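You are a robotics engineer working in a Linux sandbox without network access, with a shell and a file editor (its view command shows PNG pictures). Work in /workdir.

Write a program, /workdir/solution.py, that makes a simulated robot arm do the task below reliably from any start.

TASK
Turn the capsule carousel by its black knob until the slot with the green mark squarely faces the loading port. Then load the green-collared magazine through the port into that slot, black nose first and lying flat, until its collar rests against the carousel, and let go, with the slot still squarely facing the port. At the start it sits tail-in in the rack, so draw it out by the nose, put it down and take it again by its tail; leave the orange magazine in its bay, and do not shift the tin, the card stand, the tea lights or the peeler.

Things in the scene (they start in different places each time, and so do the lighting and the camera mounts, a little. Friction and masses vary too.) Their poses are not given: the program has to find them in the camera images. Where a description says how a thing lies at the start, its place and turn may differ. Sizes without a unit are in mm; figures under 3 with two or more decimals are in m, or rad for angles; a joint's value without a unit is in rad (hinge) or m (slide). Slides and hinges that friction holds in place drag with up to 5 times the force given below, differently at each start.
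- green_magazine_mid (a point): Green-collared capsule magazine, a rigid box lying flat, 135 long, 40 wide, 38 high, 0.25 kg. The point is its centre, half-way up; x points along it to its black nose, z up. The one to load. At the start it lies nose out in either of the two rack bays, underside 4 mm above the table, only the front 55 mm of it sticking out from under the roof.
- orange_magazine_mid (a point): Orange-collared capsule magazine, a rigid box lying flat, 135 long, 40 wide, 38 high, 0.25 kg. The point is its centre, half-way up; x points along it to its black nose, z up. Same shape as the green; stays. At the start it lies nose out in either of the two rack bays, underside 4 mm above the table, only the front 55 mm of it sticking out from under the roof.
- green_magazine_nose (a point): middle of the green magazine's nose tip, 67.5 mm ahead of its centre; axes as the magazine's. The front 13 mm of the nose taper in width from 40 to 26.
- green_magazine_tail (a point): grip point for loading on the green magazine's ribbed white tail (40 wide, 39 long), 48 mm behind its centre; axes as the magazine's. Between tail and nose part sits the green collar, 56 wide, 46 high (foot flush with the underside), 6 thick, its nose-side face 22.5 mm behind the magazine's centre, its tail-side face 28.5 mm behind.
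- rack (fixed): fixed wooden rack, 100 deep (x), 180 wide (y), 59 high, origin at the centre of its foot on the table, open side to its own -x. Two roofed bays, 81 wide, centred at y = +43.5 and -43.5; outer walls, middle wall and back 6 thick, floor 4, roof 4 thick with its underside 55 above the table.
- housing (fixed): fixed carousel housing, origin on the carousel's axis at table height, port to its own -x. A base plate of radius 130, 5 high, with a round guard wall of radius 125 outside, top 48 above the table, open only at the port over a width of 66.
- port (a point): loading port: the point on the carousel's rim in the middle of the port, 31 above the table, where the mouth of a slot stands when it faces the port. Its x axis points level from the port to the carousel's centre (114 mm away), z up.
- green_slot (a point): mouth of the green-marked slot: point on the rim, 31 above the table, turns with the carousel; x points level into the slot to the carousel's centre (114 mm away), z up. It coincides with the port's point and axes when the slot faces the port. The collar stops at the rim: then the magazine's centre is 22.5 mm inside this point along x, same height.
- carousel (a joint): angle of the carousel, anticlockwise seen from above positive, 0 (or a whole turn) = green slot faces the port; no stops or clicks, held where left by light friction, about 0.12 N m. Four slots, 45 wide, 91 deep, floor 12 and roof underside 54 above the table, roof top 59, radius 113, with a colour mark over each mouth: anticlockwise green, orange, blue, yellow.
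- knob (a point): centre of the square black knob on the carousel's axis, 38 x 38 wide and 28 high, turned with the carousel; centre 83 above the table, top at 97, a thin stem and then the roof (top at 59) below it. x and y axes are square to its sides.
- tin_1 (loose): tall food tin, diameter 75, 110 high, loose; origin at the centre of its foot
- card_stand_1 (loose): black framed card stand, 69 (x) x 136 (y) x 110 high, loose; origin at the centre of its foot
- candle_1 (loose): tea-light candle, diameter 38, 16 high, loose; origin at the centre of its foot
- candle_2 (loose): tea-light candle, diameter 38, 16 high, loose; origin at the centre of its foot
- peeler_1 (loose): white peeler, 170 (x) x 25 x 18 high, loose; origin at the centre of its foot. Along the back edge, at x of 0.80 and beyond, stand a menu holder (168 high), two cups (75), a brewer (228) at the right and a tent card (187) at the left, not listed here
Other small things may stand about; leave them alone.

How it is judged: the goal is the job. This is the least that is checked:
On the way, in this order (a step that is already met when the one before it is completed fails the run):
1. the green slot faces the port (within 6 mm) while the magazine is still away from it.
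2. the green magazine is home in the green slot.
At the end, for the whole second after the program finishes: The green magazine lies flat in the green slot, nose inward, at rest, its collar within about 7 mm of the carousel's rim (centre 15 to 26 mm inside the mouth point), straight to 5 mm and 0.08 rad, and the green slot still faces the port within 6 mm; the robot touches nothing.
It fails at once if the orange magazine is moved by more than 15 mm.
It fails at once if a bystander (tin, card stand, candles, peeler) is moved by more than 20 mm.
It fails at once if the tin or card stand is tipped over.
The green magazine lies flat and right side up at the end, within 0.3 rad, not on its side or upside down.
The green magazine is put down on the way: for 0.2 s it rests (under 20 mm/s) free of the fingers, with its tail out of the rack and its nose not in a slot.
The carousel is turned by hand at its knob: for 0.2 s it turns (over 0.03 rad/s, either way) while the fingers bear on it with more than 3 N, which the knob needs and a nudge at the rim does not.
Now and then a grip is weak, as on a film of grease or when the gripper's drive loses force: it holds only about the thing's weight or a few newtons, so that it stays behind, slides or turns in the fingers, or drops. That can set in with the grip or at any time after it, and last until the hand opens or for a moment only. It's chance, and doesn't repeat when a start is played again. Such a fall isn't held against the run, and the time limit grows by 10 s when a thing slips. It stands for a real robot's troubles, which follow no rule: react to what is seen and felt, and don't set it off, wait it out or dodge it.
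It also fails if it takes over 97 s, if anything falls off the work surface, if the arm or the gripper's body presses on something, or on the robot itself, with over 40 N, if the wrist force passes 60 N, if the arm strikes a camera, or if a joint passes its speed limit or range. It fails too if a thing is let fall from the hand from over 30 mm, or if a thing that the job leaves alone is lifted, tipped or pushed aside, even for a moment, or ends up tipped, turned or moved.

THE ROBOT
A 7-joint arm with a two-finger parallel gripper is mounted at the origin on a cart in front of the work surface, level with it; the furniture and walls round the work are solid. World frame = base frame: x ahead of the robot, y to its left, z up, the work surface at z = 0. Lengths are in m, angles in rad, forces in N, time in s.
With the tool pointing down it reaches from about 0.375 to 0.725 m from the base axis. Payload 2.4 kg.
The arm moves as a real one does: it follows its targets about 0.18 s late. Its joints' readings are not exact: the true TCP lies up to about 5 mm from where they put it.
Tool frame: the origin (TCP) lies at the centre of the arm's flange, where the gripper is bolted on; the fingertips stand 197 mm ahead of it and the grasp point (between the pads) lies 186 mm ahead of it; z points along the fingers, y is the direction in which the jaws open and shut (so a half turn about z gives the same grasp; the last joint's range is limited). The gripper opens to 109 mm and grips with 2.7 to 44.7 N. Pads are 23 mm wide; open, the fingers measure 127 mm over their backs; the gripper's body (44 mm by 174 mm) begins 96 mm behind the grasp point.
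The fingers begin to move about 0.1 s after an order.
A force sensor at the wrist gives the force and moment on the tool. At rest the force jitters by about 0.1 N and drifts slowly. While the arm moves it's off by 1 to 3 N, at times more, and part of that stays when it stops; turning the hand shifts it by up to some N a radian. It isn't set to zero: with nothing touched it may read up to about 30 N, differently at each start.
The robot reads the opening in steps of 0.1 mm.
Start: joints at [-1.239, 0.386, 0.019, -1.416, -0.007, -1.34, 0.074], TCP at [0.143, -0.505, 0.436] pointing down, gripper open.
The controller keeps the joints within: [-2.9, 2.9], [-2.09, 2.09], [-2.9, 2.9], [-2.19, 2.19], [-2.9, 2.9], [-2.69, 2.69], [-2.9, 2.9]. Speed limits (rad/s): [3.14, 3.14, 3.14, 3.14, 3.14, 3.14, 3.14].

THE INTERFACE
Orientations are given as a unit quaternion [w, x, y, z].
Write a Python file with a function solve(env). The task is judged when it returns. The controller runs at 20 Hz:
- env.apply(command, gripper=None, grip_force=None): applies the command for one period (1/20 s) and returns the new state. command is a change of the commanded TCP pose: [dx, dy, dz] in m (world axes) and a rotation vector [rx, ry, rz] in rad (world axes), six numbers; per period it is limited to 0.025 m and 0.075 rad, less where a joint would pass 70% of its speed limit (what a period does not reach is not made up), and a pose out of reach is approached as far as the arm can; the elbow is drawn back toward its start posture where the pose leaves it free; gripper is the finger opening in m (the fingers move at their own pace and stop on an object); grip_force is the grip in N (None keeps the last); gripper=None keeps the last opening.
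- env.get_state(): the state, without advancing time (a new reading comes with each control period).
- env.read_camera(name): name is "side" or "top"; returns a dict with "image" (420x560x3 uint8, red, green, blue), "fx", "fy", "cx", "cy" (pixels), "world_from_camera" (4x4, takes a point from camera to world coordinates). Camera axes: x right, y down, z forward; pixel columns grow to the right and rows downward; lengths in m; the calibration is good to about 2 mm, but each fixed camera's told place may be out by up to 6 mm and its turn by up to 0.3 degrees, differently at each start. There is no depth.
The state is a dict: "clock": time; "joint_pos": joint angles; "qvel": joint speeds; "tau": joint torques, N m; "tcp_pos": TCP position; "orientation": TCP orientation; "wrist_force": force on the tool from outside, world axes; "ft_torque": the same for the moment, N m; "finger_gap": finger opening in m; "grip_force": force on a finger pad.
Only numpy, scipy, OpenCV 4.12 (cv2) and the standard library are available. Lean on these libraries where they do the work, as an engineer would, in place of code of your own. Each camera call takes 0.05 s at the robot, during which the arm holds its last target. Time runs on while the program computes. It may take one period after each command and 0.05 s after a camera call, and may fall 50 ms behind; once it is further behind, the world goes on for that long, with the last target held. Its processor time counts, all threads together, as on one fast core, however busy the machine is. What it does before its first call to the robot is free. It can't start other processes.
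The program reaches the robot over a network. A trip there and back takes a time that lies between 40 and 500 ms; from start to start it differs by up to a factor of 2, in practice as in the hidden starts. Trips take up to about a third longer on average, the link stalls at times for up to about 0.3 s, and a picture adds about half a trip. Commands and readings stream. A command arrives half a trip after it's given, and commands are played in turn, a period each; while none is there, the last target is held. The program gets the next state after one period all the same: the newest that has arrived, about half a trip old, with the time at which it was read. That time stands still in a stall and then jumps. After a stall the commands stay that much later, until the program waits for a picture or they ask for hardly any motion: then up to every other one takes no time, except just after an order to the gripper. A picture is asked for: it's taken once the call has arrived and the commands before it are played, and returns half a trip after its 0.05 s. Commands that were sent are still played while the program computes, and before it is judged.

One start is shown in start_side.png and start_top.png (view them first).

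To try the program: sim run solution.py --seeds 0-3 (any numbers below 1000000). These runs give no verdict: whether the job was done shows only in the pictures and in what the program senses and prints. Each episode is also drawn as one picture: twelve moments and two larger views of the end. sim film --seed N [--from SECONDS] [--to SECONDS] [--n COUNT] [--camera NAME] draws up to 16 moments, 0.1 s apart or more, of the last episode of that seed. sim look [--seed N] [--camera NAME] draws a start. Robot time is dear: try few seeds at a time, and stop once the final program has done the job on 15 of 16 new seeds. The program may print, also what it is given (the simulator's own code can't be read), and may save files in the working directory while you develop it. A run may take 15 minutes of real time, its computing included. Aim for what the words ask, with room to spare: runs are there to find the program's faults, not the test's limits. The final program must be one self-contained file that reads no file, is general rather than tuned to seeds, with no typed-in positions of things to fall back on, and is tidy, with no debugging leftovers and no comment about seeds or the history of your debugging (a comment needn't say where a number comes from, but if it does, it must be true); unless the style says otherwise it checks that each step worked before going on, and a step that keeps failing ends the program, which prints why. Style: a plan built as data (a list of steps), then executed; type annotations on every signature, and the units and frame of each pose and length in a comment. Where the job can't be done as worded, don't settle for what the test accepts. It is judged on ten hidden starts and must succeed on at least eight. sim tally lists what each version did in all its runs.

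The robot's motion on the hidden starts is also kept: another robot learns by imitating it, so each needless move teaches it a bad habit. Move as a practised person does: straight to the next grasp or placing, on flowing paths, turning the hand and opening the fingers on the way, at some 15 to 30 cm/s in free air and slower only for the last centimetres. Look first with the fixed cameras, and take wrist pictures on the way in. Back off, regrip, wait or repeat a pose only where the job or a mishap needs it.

View /workdir/start_side.png

View /workdir/start_top.png

```bash
cd /workdir; ls -la; sim --help; sim run --help; sim look --help; sim film --help; nproc; python3 -V
```

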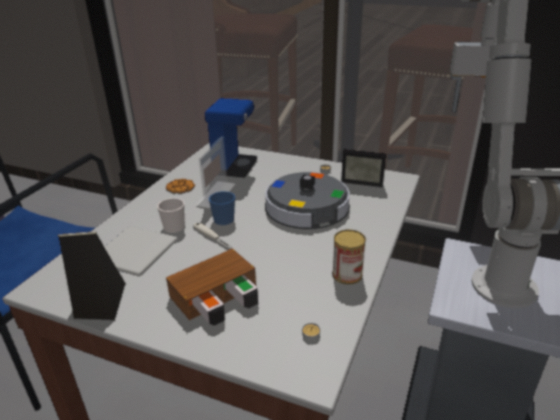

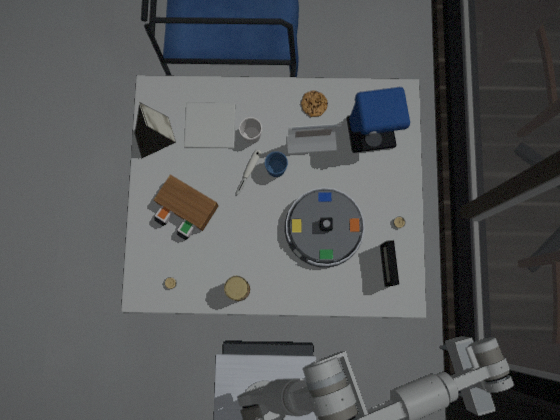

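```text
total 652
drwxr-xr-x  3 agent agent   4096 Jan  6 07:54 .
drwxr-xr-x 23 root  root    4096 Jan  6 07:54 ..
drwxr-xr-x  2 agent agent   4096 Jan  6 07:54 pics
-rw-r--r--  1 agent agent 295857 Jan  1  1970 start_side.png
-rw-r--r--  1 agent agent 354452 Jan  1  1970 start_top.png
usage: sim [-h] {run,look,film,tally} ...

positional arguments:
  {run,look,film,tally}

options:
  -h, --help            show this help message and exit
usage: sim run [-h] [--seeds SEEDS] [--film] program

positional arguments:
  program

options:
  -h, --help     show this help message and exit
  --seeds SEEDS
  --film
usage: sim look [-h] [--seed SEED] [--camera CAMERA]

options:
  -h, --help       show this help message and exit
  --seed SEED
  --camera CAMERA
usage: sim film [-h] [--seed SEED] [--from START] [--to STOP] [--n N]
                [--camera CAMERA]

options:
  -h, --help       show this help message and exit
  --seed SEED
  --from START
  --to STOP
  --n N
  --camera CAMERA
4
Python 3.13.15
```

```bash
cd /workdir; for s in 0 1 2 3; do sim look --seed $s; done; ls pics; sim tally
cat > grab.py <<'E'
import numpy as np, pickle, time, os
def solve(env):
    s=env.get_state(); print(s)
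    d={'state':s}
    for n in ('top','side'):
        d[n]=env.read_camera(n)
        print(n,{k:v for k,v in d[n].items() if k!='image'}, env.get_state()['clock'])
    d['top2']=env.read_camera('top'); d['side2']=env.read_camera('side')
    os.makedirs('data',exist_ok=True)
    i=len(os.listdir('data'))
    pickle.dump(d,open('data/s%d.pkl'%i,'wb'))
    print(i, [a for a in dir(env) if not a.startswith('_')])
E
sim run grab.py --seeds 0-0; ls . data pics
```

```text
picture: /workdir/pics/look_1.png
picture: /workdir/pics/look_2.png
picture: /workdir/pics/look_3.png
picture: /workdir/pics/look_4.png
look_1.png
look_2.png
look_3.png
look_4.png
no runs yet
seed 0: ran (2.01 s)
  peaks (forces smoothed over 0.04 s; joint_speed as a share of its limit): {'wrist_N': 0.01, 'joint_speed': 0.0}
  printed:
    {'clock': 0.0, 'joint_pos': array([-1.24085121,  0.38573166,  0.02190334, -1.41927336, -0.00548838,
           -1.33807137,  0.07546176]), 'qvel': array([-0.00055073, -0.00053628, -0.00049664, -0.0002391 ,  0.00024956,
            0.00136869,  0.0002335 ]), 'tau': array([-1.10172438e-01, -2.39974987e+01, -1.06484173e+00,  8.50032396e+00,
           -3.79776543e-01, -5.37260605e-02,  2.35580072e-02]), 'tcp_pos': array([ 0.14378137, -0.50464147,  0.43466739]), 'orientation': array([-1.59692529e-03,  7.97670661e-01, -6.03091142e-01,  1.99561947e-04]), 'wrist_force': array([  6.05311705,  11.6967494 , -19.59605163]), 'ft_torque': array([ 0.39869534, -0.01731223,  0.11123235]), 'grip_force': 0.0, 'finger_gap': 0.108875}
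    top {'fx': 554.5240331999659, 'fy': 554.5240331999659, 'cx': 269.6755471092222, 'cy': 214.79777829136427, 'world_from_camera': array([[ 2.59645525e-03, -9.84453836e-01,  1.75624325e-01,
             2.79549738e-01],
           [-9.99994757e-01, -2.89596710e-03, -1.44914027e-03,
            -1.38207392e-03],
           [ 1.93521396e-03, -1.75619641e-01, -9.84456193e-01,
             1.77631835e+00],
           [ 0.00000000e+00,  0.00000000e+00,  0.00000000e+00,
             1.00000000e+00]])} 0.1333
    side {'fx': 484.32508513982873, 'fy': 484.32508513982873, 'cx': 281.0830697202559, 'cy': 210.18145068310574, 'world_from_camera': array([[-0.92674819, -0.1830573 ,  0.3280668 ,  0.12603026],
           [-0.37546923,  0.4807776 , -0.79238612,  1.02353572],
           [-0.01267511, -0.85752138, -0.51429215,  0.76157005],
           [ 0.        ,  0.        ,  0.        ,  1.        ]])} 0.3083
    0 ['MotionError', 'apply', 'get_state', 'read_camera']
1 run
.:
data
grab.py
pics
start_side.png
start_top.png

data:
s0.pkl

pics:
look_1.png
look_2.png
look_3.png
look_4.png
```

View /workdir/pics/look_1.png

```bash
cd /workdir; sim run grab.py --seeds 1-15 | grep -E "^seed|top |side " | cut -c1-150; ls data pics; python3 -c "import matplotlib; print('mpl')"; pip list 2>/dev/null
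```

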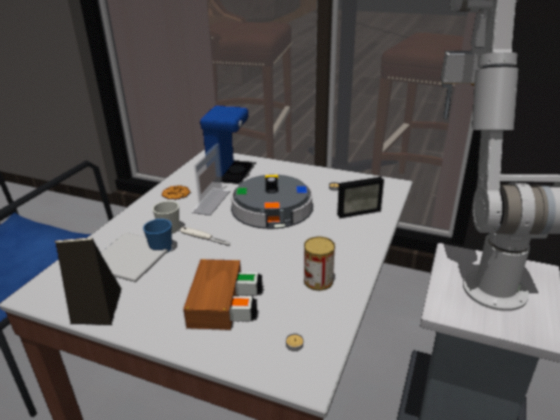

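```text
seed 1: ran (2.0 s)
    top {'fx': 554.5240331999659, 'fy': 554.5240331999659, 'cx': 269.6755471092222, 'cy': 214.79777829136427, 'world_from_camera': array([[-1.90883842
    side {'fx': 484.32508513982873, 'fy': 484.32508513982873, 'cx': 281.0830697202559, 'cy': 210.18145068310574, 'world_from_camera': array([[-0.93325
seed 2: ran (2.07 s)
    top {'fx': 554.5240331999659, 'fy': 554.5240331999659, 'cx': 269.6755471092222, 'cy': 214.79777829136427, 'world_from_camera': array([[-0.02904313
    side {'fx': 484.32508513982873, 'fy': 484.32508513982873, 'cx': 281.0830697202559, 'cy': 210.18145068310574, 'world_from_camera': array([[-0.92494
seed 3: ran (1.92 s)
    top {'fx': 554.5240331999659, 'fy': 554.5240331999659, 'cx': 269.6755471092222, 'cy': 214.79777829136427, 'world_from_camera': array([[-1.23457560
    side {'fx': 484.32508513982873, 'fy': 484.32508513982873, 'cx': 281.0830697202559, 'cy': 210.18145068310574, 'world_from_camera': array([[-0.91011
seed 4: ran (2.11 s)
    top {'fx': 554.5240331999659, 'fy': 554.5240331999659, 'cx': 269.6755471092222, 'cy': 214.79777829136427, 'world_from_camera': array([[-3.25539440
    side {'fx': 484.32508513982873, 'fy': 484.32508513982873, 'cx': 281.0830697202559, 'cy': 210.18145068310574, 'world_from_camera': array([[-0.91547
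seed 5: ran (1.9 s)
    top {'fx': 554.5240331999659, 'fy': 554.5240331999659, 'cx': 269.6755471092222, 'cy': 214.79777829136427, 'world_from_camera': array([[-1.96423575
    side {'fx': 484.32508513982873, 'fy': 484.32508513982873, 'cx': 281.0830697202559, 'cy': 210.18145068310574, 'world_from_camera': array([[-0.93190
seed 6: ran (2.04 s)
    top {'fx': 554.5240331999659, 'fy': 554.5240331999659, 'cx': 269.6755471092222, 'cy': 214.79777829136427, 'world_from_camera': array([[ 2.36117109
    side {'fx': 484.32508513982873, 'fy': 484.32508513982873, 'cx': 281.0830697202559, 'cy': 210.18145068310574, 'world_from_camera': array([[-0.91927
seed 7: ran (2.12 s)
    top {'fx': 554.5240331999659, 'fy': 554.5240331999659, 'cx': 269.6755471092222, 'cy': 214.79777829136427, 'world_from_camera': array([[-0.01554012
    side {'fx': 484.32508513982873, 'fy': 484.32508513982873, 'cx': 281.0830697202559, 'cy': 210.18145068310574, 'world_from_camera': array([[-0.91440
seed 8: ran (1.84 s)
    top {'fx': 554.5240331999659, 'fy': 554.5240331999659, 'cx': 269.6755471092222, 'cy': 214.79777829136427, 'world_from_camera': array([[-0.02859975
    side {'fx': 484.32508513982873, 'fy': 484.32508513982873, 'cx': 281.0830697202559, 'cy': 210.18145068310574, 'world_from_camera': array([[-0.92860
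seed 9: ran (1.95 s)
    top {'fx': 554.5240331999659, 'fy': 554.5240331999659, 'cx': 269.6755471092222, 'cy': 214.79777829136427, 'world_from_camera': array([[ 0.01008614
    side {'fx': 484.32508513982873, 'fy': 484.32508513982873, 'cx': 281.0830697202559, 'cy': 210.18145068310574, 'world_from_camera': array([[-0.91170
seed 10: ran (1.87 s)
    top {'fx': 554.5240331999659, 'fy': 554.5240331999659, 'cx': 269.6755471092222, 'cy': 214.79777829136427, 'world_from_camera': array([[-0.02908706
    side {'fx': 484.32508513982873, 'fy': 484.32508513982873, 'cx': 281.0830697202559, 'cy': 210.18145068310574, 'world_from_camera': array([[-0.92181
seed 11: ran (1.89 s)
    top {'fx': 554.5240331999659, 'fy': 554.5240331999659, 'cx': 269.6755471092222, 'cy': 214.79777829136427, 'world_from_camera': array([[ 9.91536178
    side {'fx': 484.32508513982873, 'fy': 484.32508513982873, 'cx': 281.0830697202559, 'cy': 210.18145068310574, 'world_from_camera': array([[-0.91353
seed 12: ran (1.88 s)
    top {'fx': 554.5240331999659, 'fy': 554.5240331999659, 'cx': 269.6755471092222, 'cy': 214.79777829136427, 'world_from_camera': array([[ 2.39373308
    side {'fx': 484.32508513982873, 'fy': 484.32508513982873, 'cx': 281.0830697202559, 'cy': 210.18145068310574, 'world_from_camera': array([[-0.91897
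seed 13: ran (1.82 s)
    top {'fx': 554.5240331999659, 'fy': 554.5240331999659, 'cx': 269.6755471092222, 'cy': 214.79777829136427, 'world_from_camera': array([[-0.01889038
    side {'fx': 484.32508513982873, 'fy': 484.32508513982873, 'cx': 281.0830697202559, 'cy': 210.18145068310574, 'world_from_camera': array([[-0.92409
seed 14: ran (2.03 s)
    top {'fx': 554.5240331999659, 'fy': 554.5240331999659, 'cx': 269.6755471092222, 'cy': 214.79777829136427, 'world_from_camera': array([[-0.02156941
    side {'fx': 484.32508513982873, 'fy': 484.32508513982873, 'cx': 281.0830697202559, 'cy': 210.18145068310574, 'world_from_camera': array([[-0.92252
seed 15: ran (1.82 s)
    top {'fx': 554.5240331999659, 'fy': 554.5240331999659, 'cx': 269.6755471092222, 'cy': 214.79777829136427, 'world_from_camera': array([[-0.00527701
    side {'fx': 484.32508513982873, 'fy': 484.32508513982873, 'cx': 281.0830697202559, 'cy': 210.18145068310574, 'world_from_camera': array([[-0.92996
data:
s0.pkl
s1.pkl
s10.pkl
s11.pkl
s12.pkl
s13.pkl
s14.pkl
s15.pkl
s2.pkl
s3.pkl
s4.pkl
s5.pkl
s6.pkl
s7.pkl
s8.pkl
s9.pkl

pics:
look_1.png
look_2.png
look_3.png
look_4.png
Traceback (most recent call last):
  File "<string>", line 1, in <module>
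    import matplotlib; print('mpl')
    ^^^^^^^^^^^^^^^^^
ModuleNotFoundError: No module named 'matplotlib'
```

```bash
cd /workdir; cat > dev.py <<'E'
import numpy as np, cv2, pickle
def load(i): return pickle.load(open('data/s%d.pkl'%i,'rb'))
def proj(c,P):
    T=c['world_from_camera']; p=(P-T[:3,3])@T[:3,:3]
    return np.stack([c['fx']*p[...,0]/p[...,2]+c['cx'],c['fy']*p[...,1]/p[...,2]+c['cy']],-1)
def rect(c,z,x0,x1,y0,y1,res):
    xs=np.arange(x1,x0,-res); ys=np.arange(y1,y0,-res)
    X,Y=np.meshgrid(xs,ys,indexing='ij'); uv=proj(c,np.stack([X,Y,X*0+z],-1)).astype(np.float32)
    return cv2.remap(c['image'],uv[...,0],uv[...,1],cv2.INTER_CUBIC)
def save(n,im): cv2.imwrite('pics/'+n+'.png',im[...,::-1])
def tile(ims,n):
    ims=list(ims)
    while len(ims)%n: ims.append(ims[0]*0)
    return np.vstack([np.hstack(ims[i:i+n]) for i in range(0,len(ims),n)])
E
python3 -c "
from dev import *
ims=[]
for i in range(16):
    im=rect(load(i)['top'],0.04,0.2,0.9,-0.5,0.5,0.002)
    for x in np.arange(.2,.9,.1):
        for y in np.arange(-.5,.5,.1): cv2.circle(im,(int(round((.5-y)/.002)),int(round((.9-x)/.002))),1,(255,0,255),-1)
    cv2.putText(im,str(i),(5,20),0,.7,(255,255,0),2); ims.append(im)
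save('t',tile(ims,4))
save('s',tile([load(i)['side']['image'][100:380,60:460] for i in range(16)],4))
"
```

View /workdir/pics/t.png

View /workdir/pics/s.png

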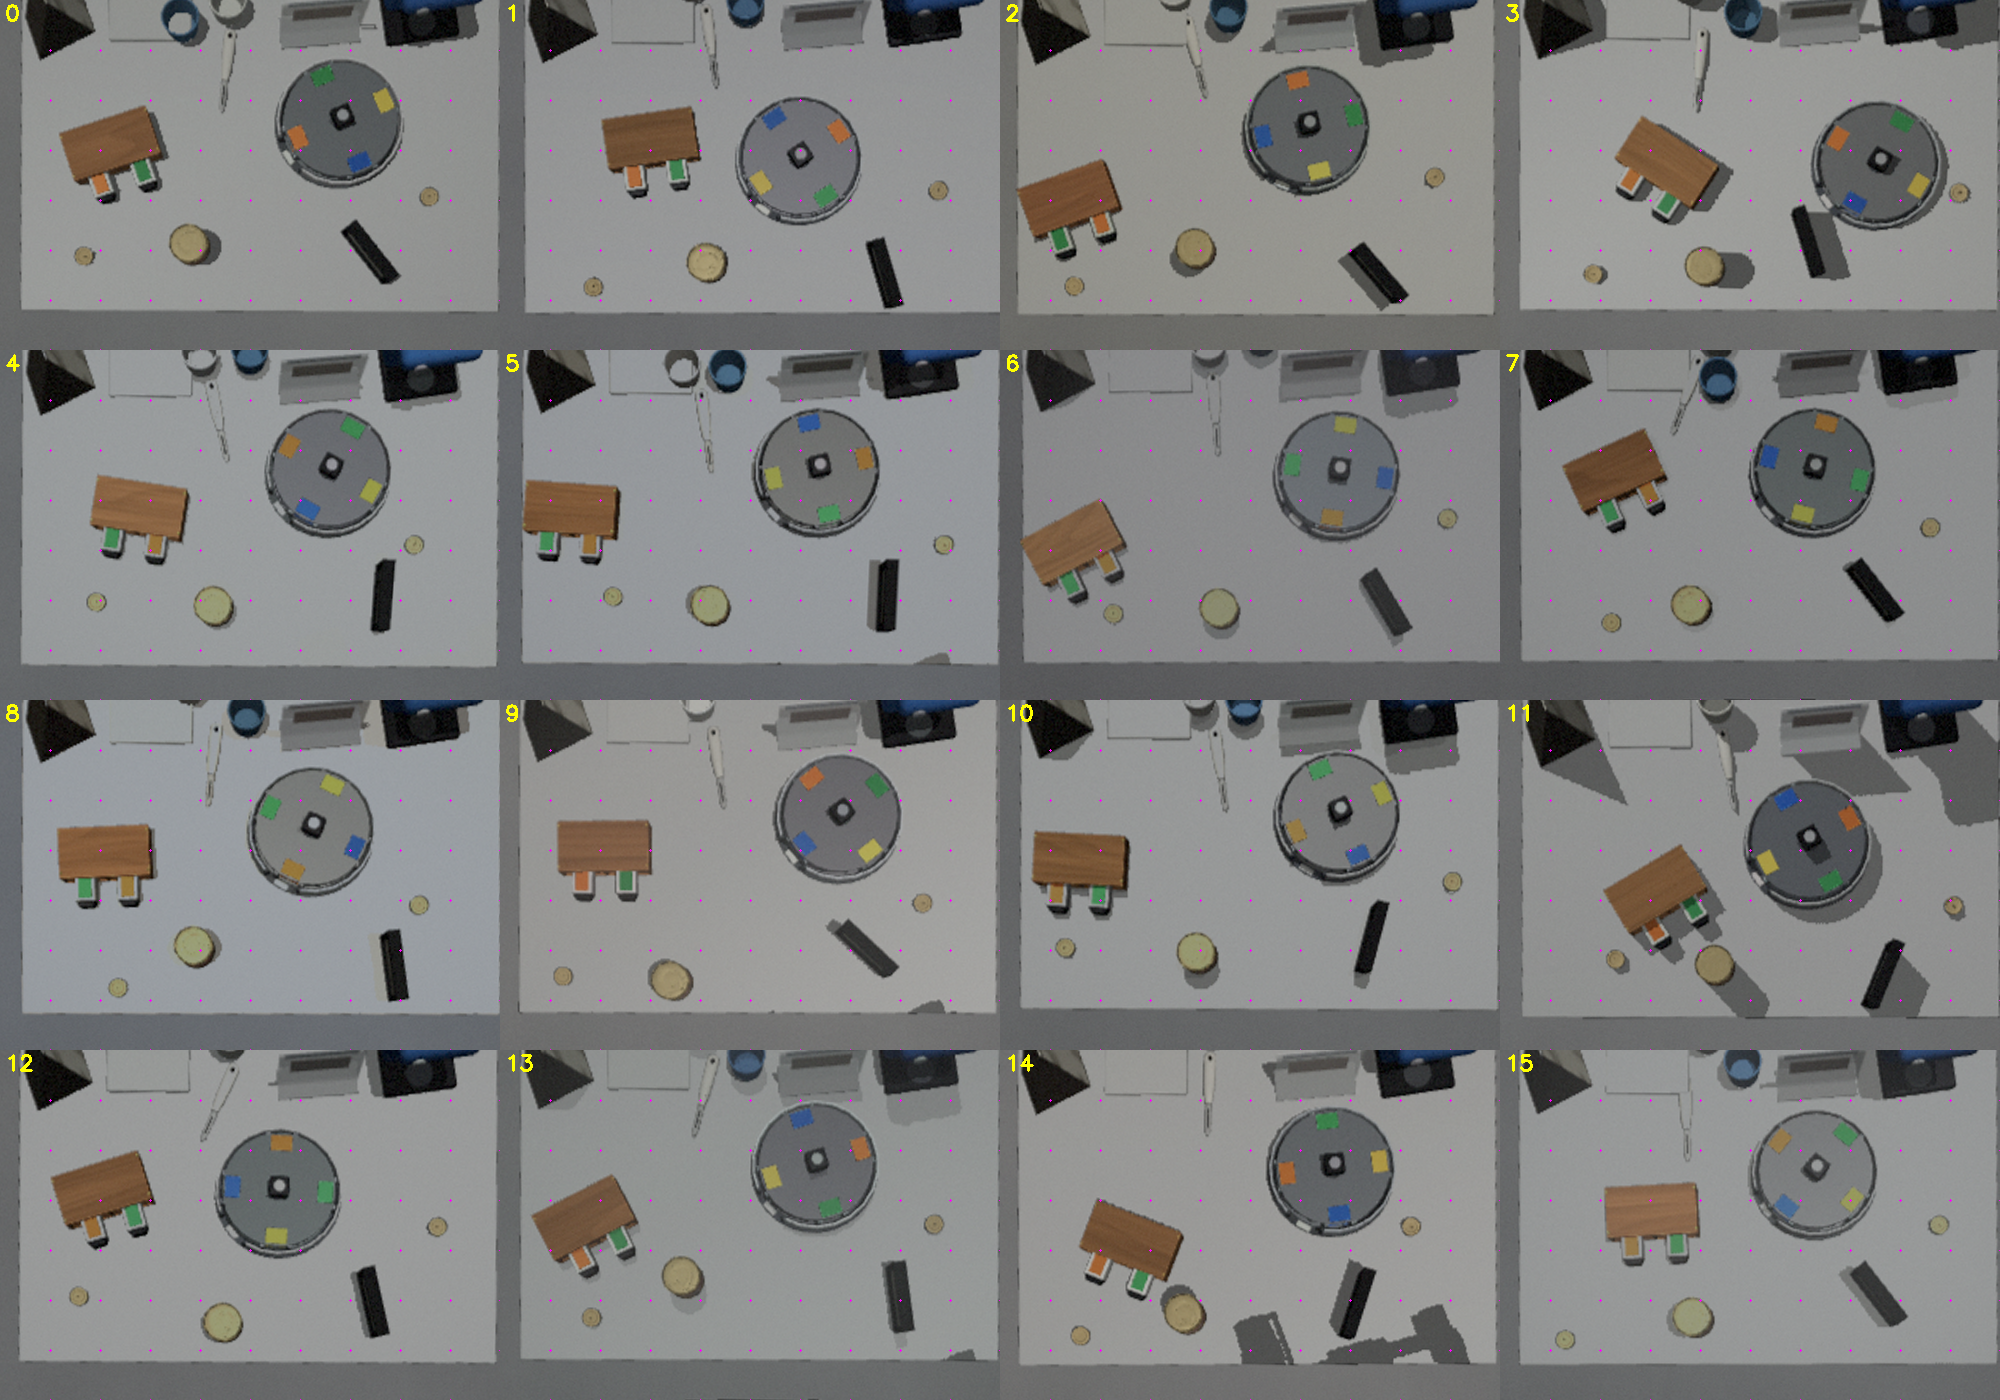

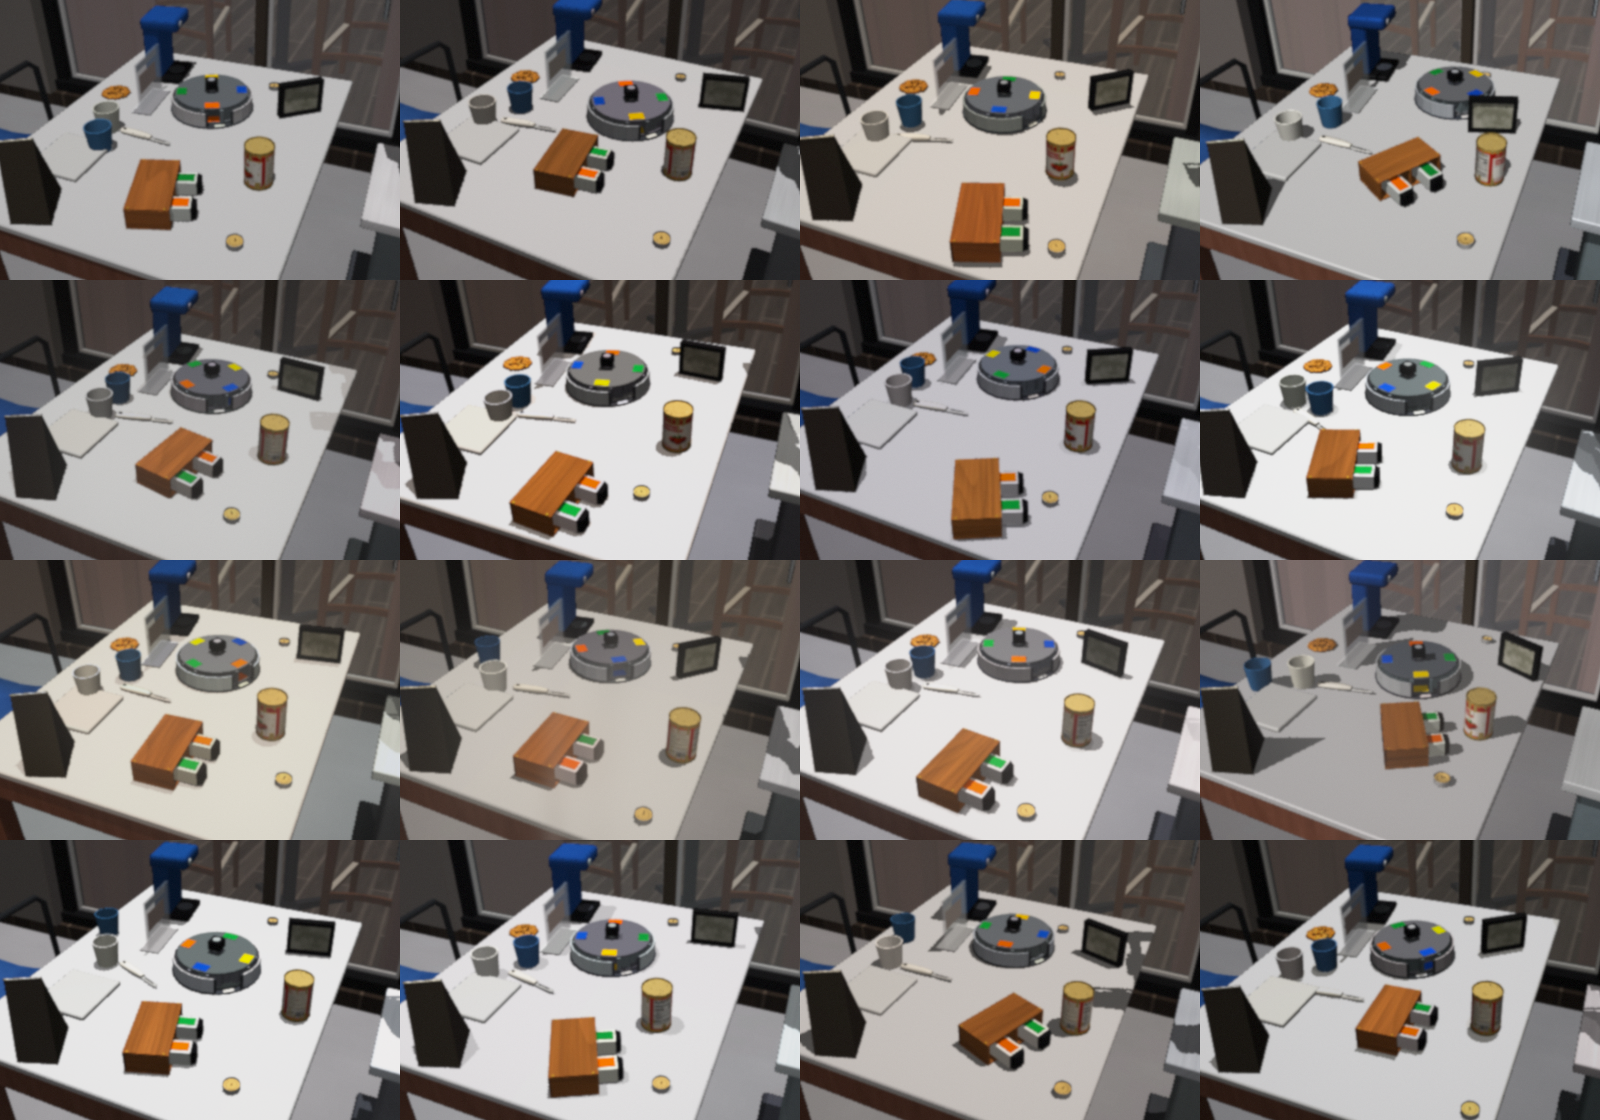

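```bash
cd /workdir; python3 -c "
from dev import *
C={0:(.66,-.18),1:(.585,-.10),3:(.58,-.255),11:(.62,-.12),5:(.66,-.135),9:(.665,-.18)}
ims=[];
for i,(x,y) in C.items():
    d=load(i)
    ims.append(rect(d['top'],0.048,x-.16,x+.1599,y-.16,y+.1599,0.00064))
    uv=proj(d['side'],np.array([x,y,.03])).astype(int)
    ims.append(cv2.resize(d['side']['image'][uv[1]-50:uv[1]+50,uv[0]-50:uv[0]+50],(500,500),interpolation=cv2.INTER_CUBIC))
save('t',np.clip(tile(ims,4)*1.4,0,255).astype(np.uint8))
d=load(0); print((d['top']['image'].astype(float)-d['top2']['image']).std(),(d['side']['image'].astype(float)-d['side2']['image']).std())
"
```

View /workdir/pics/t.png

```text
3.122231389696793 1.4045449029773727
```

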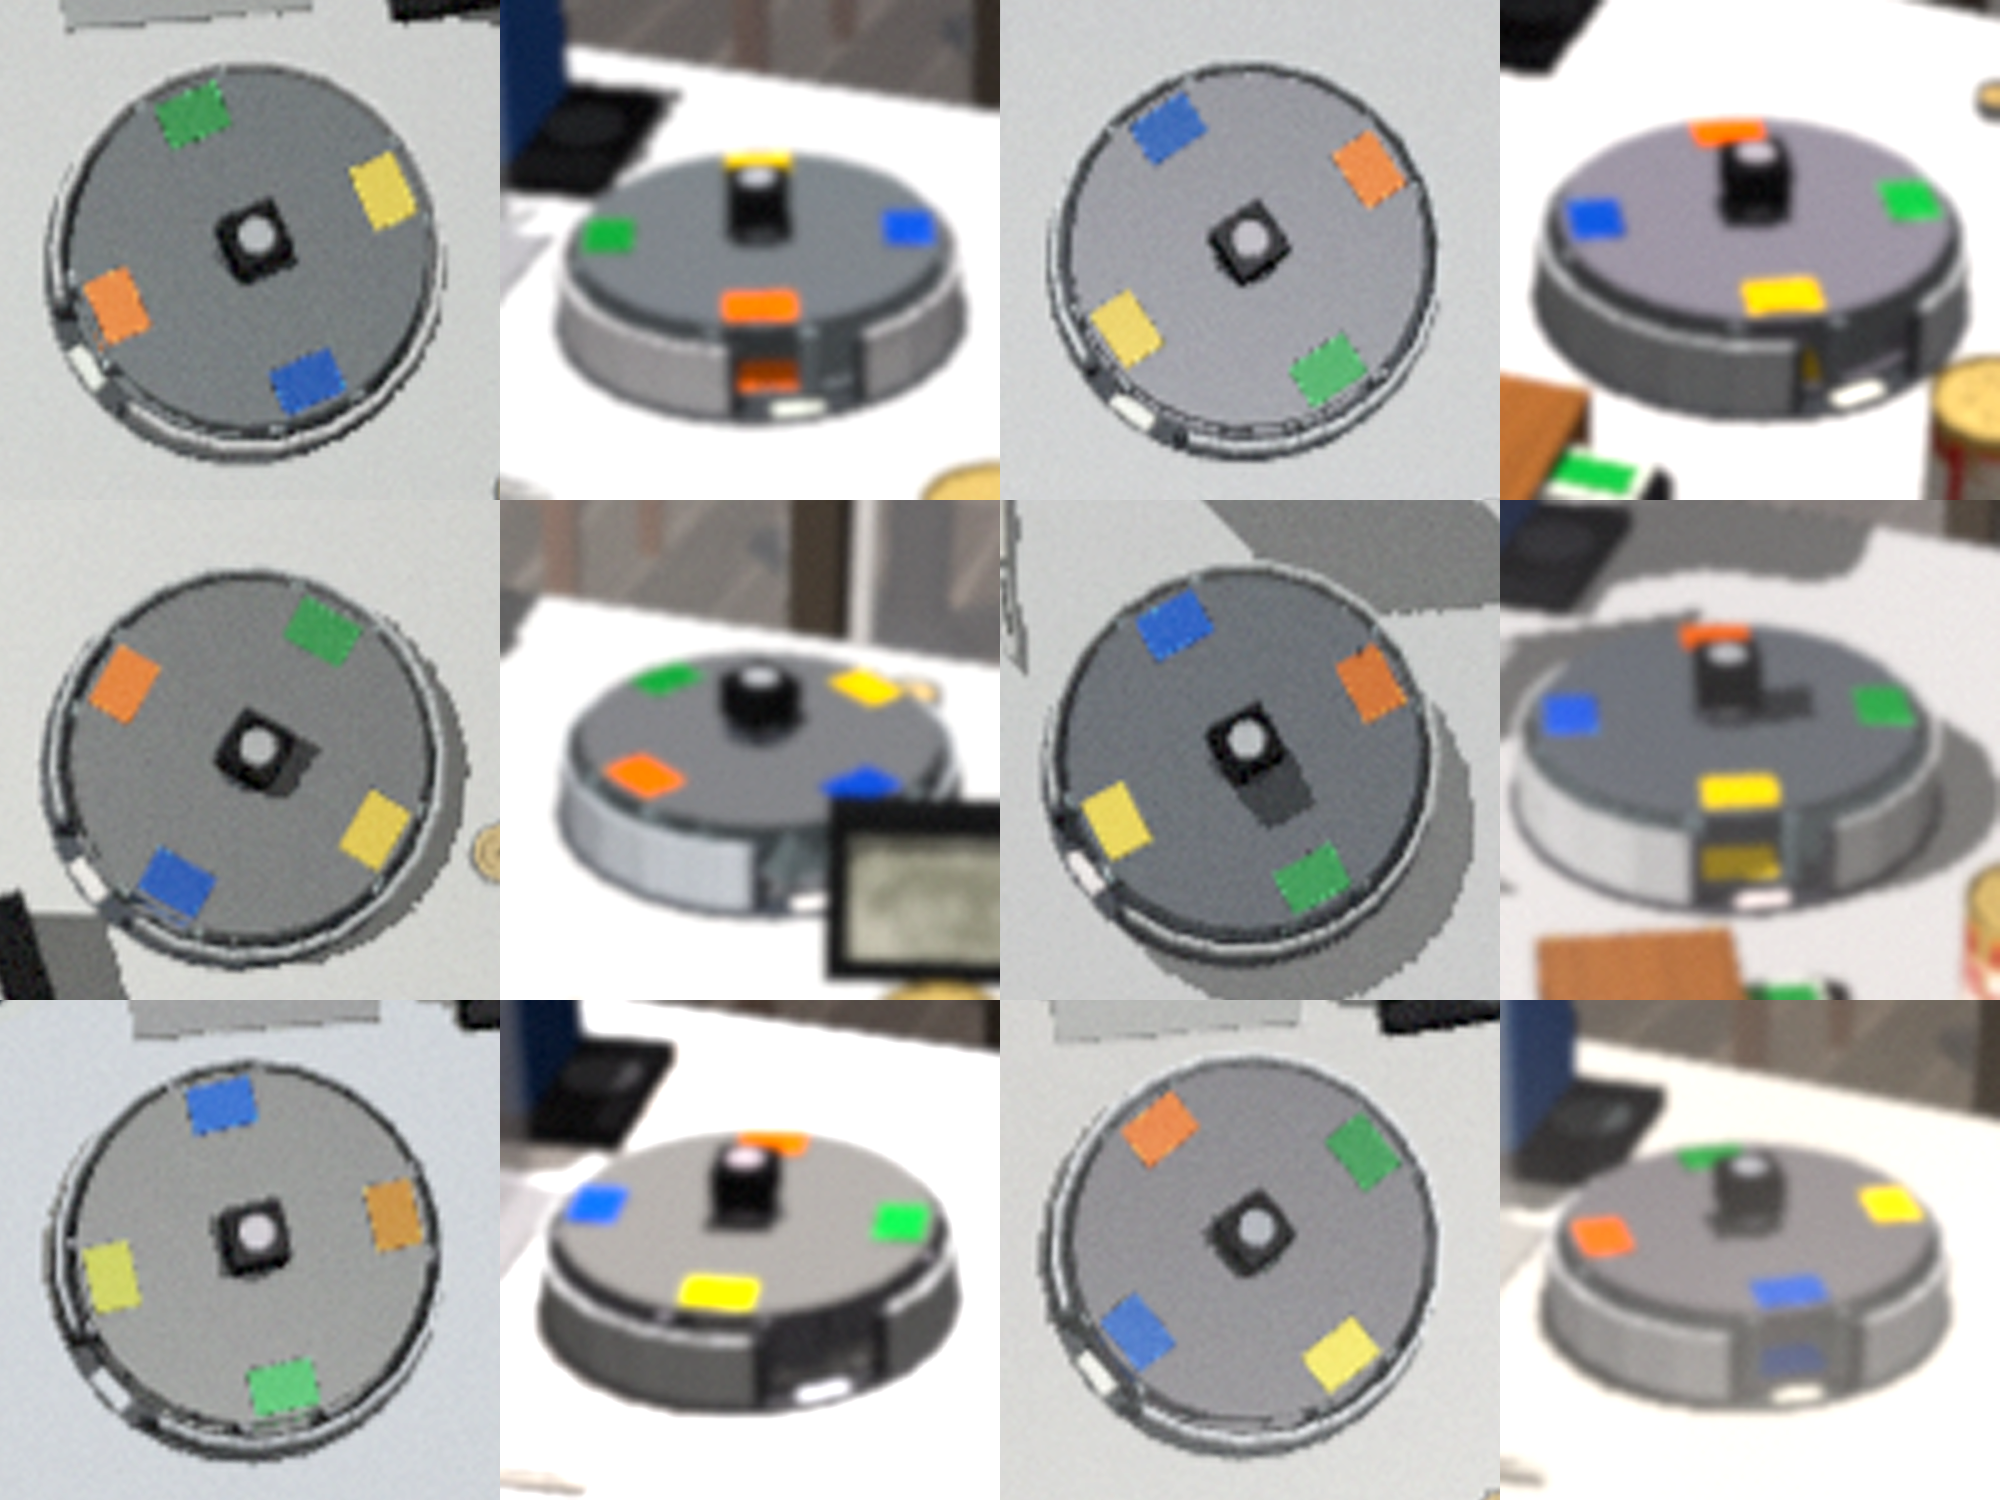

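```bash
cd /workdir; python3 -c "
from dev import *
C=[(3,.45,-.12),(11,.45,.12),(1,.45,.05),(9,.40,-.23),(0,.40,-.24),(10,.42,-.24)]
ims=[];
for i,x,y in C:
    d=load(i)
    ims.append(rect(d['top'],0.048,x-.16,x+.1599,y-.16,y+.1599,0.00064))
    uv=proj(d['side'],np.array([x,y,.03])).astype(int)
    ims.append(cv2.resize(d['side']['image'][uv[1]-62:uv[1]+63,uv[0]-62:uv[0]+63],(500,500),interpolation=cv2.INTER_CUBIC))
save('t',np.clip(tile(ims,4)*1.3,0,255).astype(np.uint8))
"
```

View /workdir/pics/t.png

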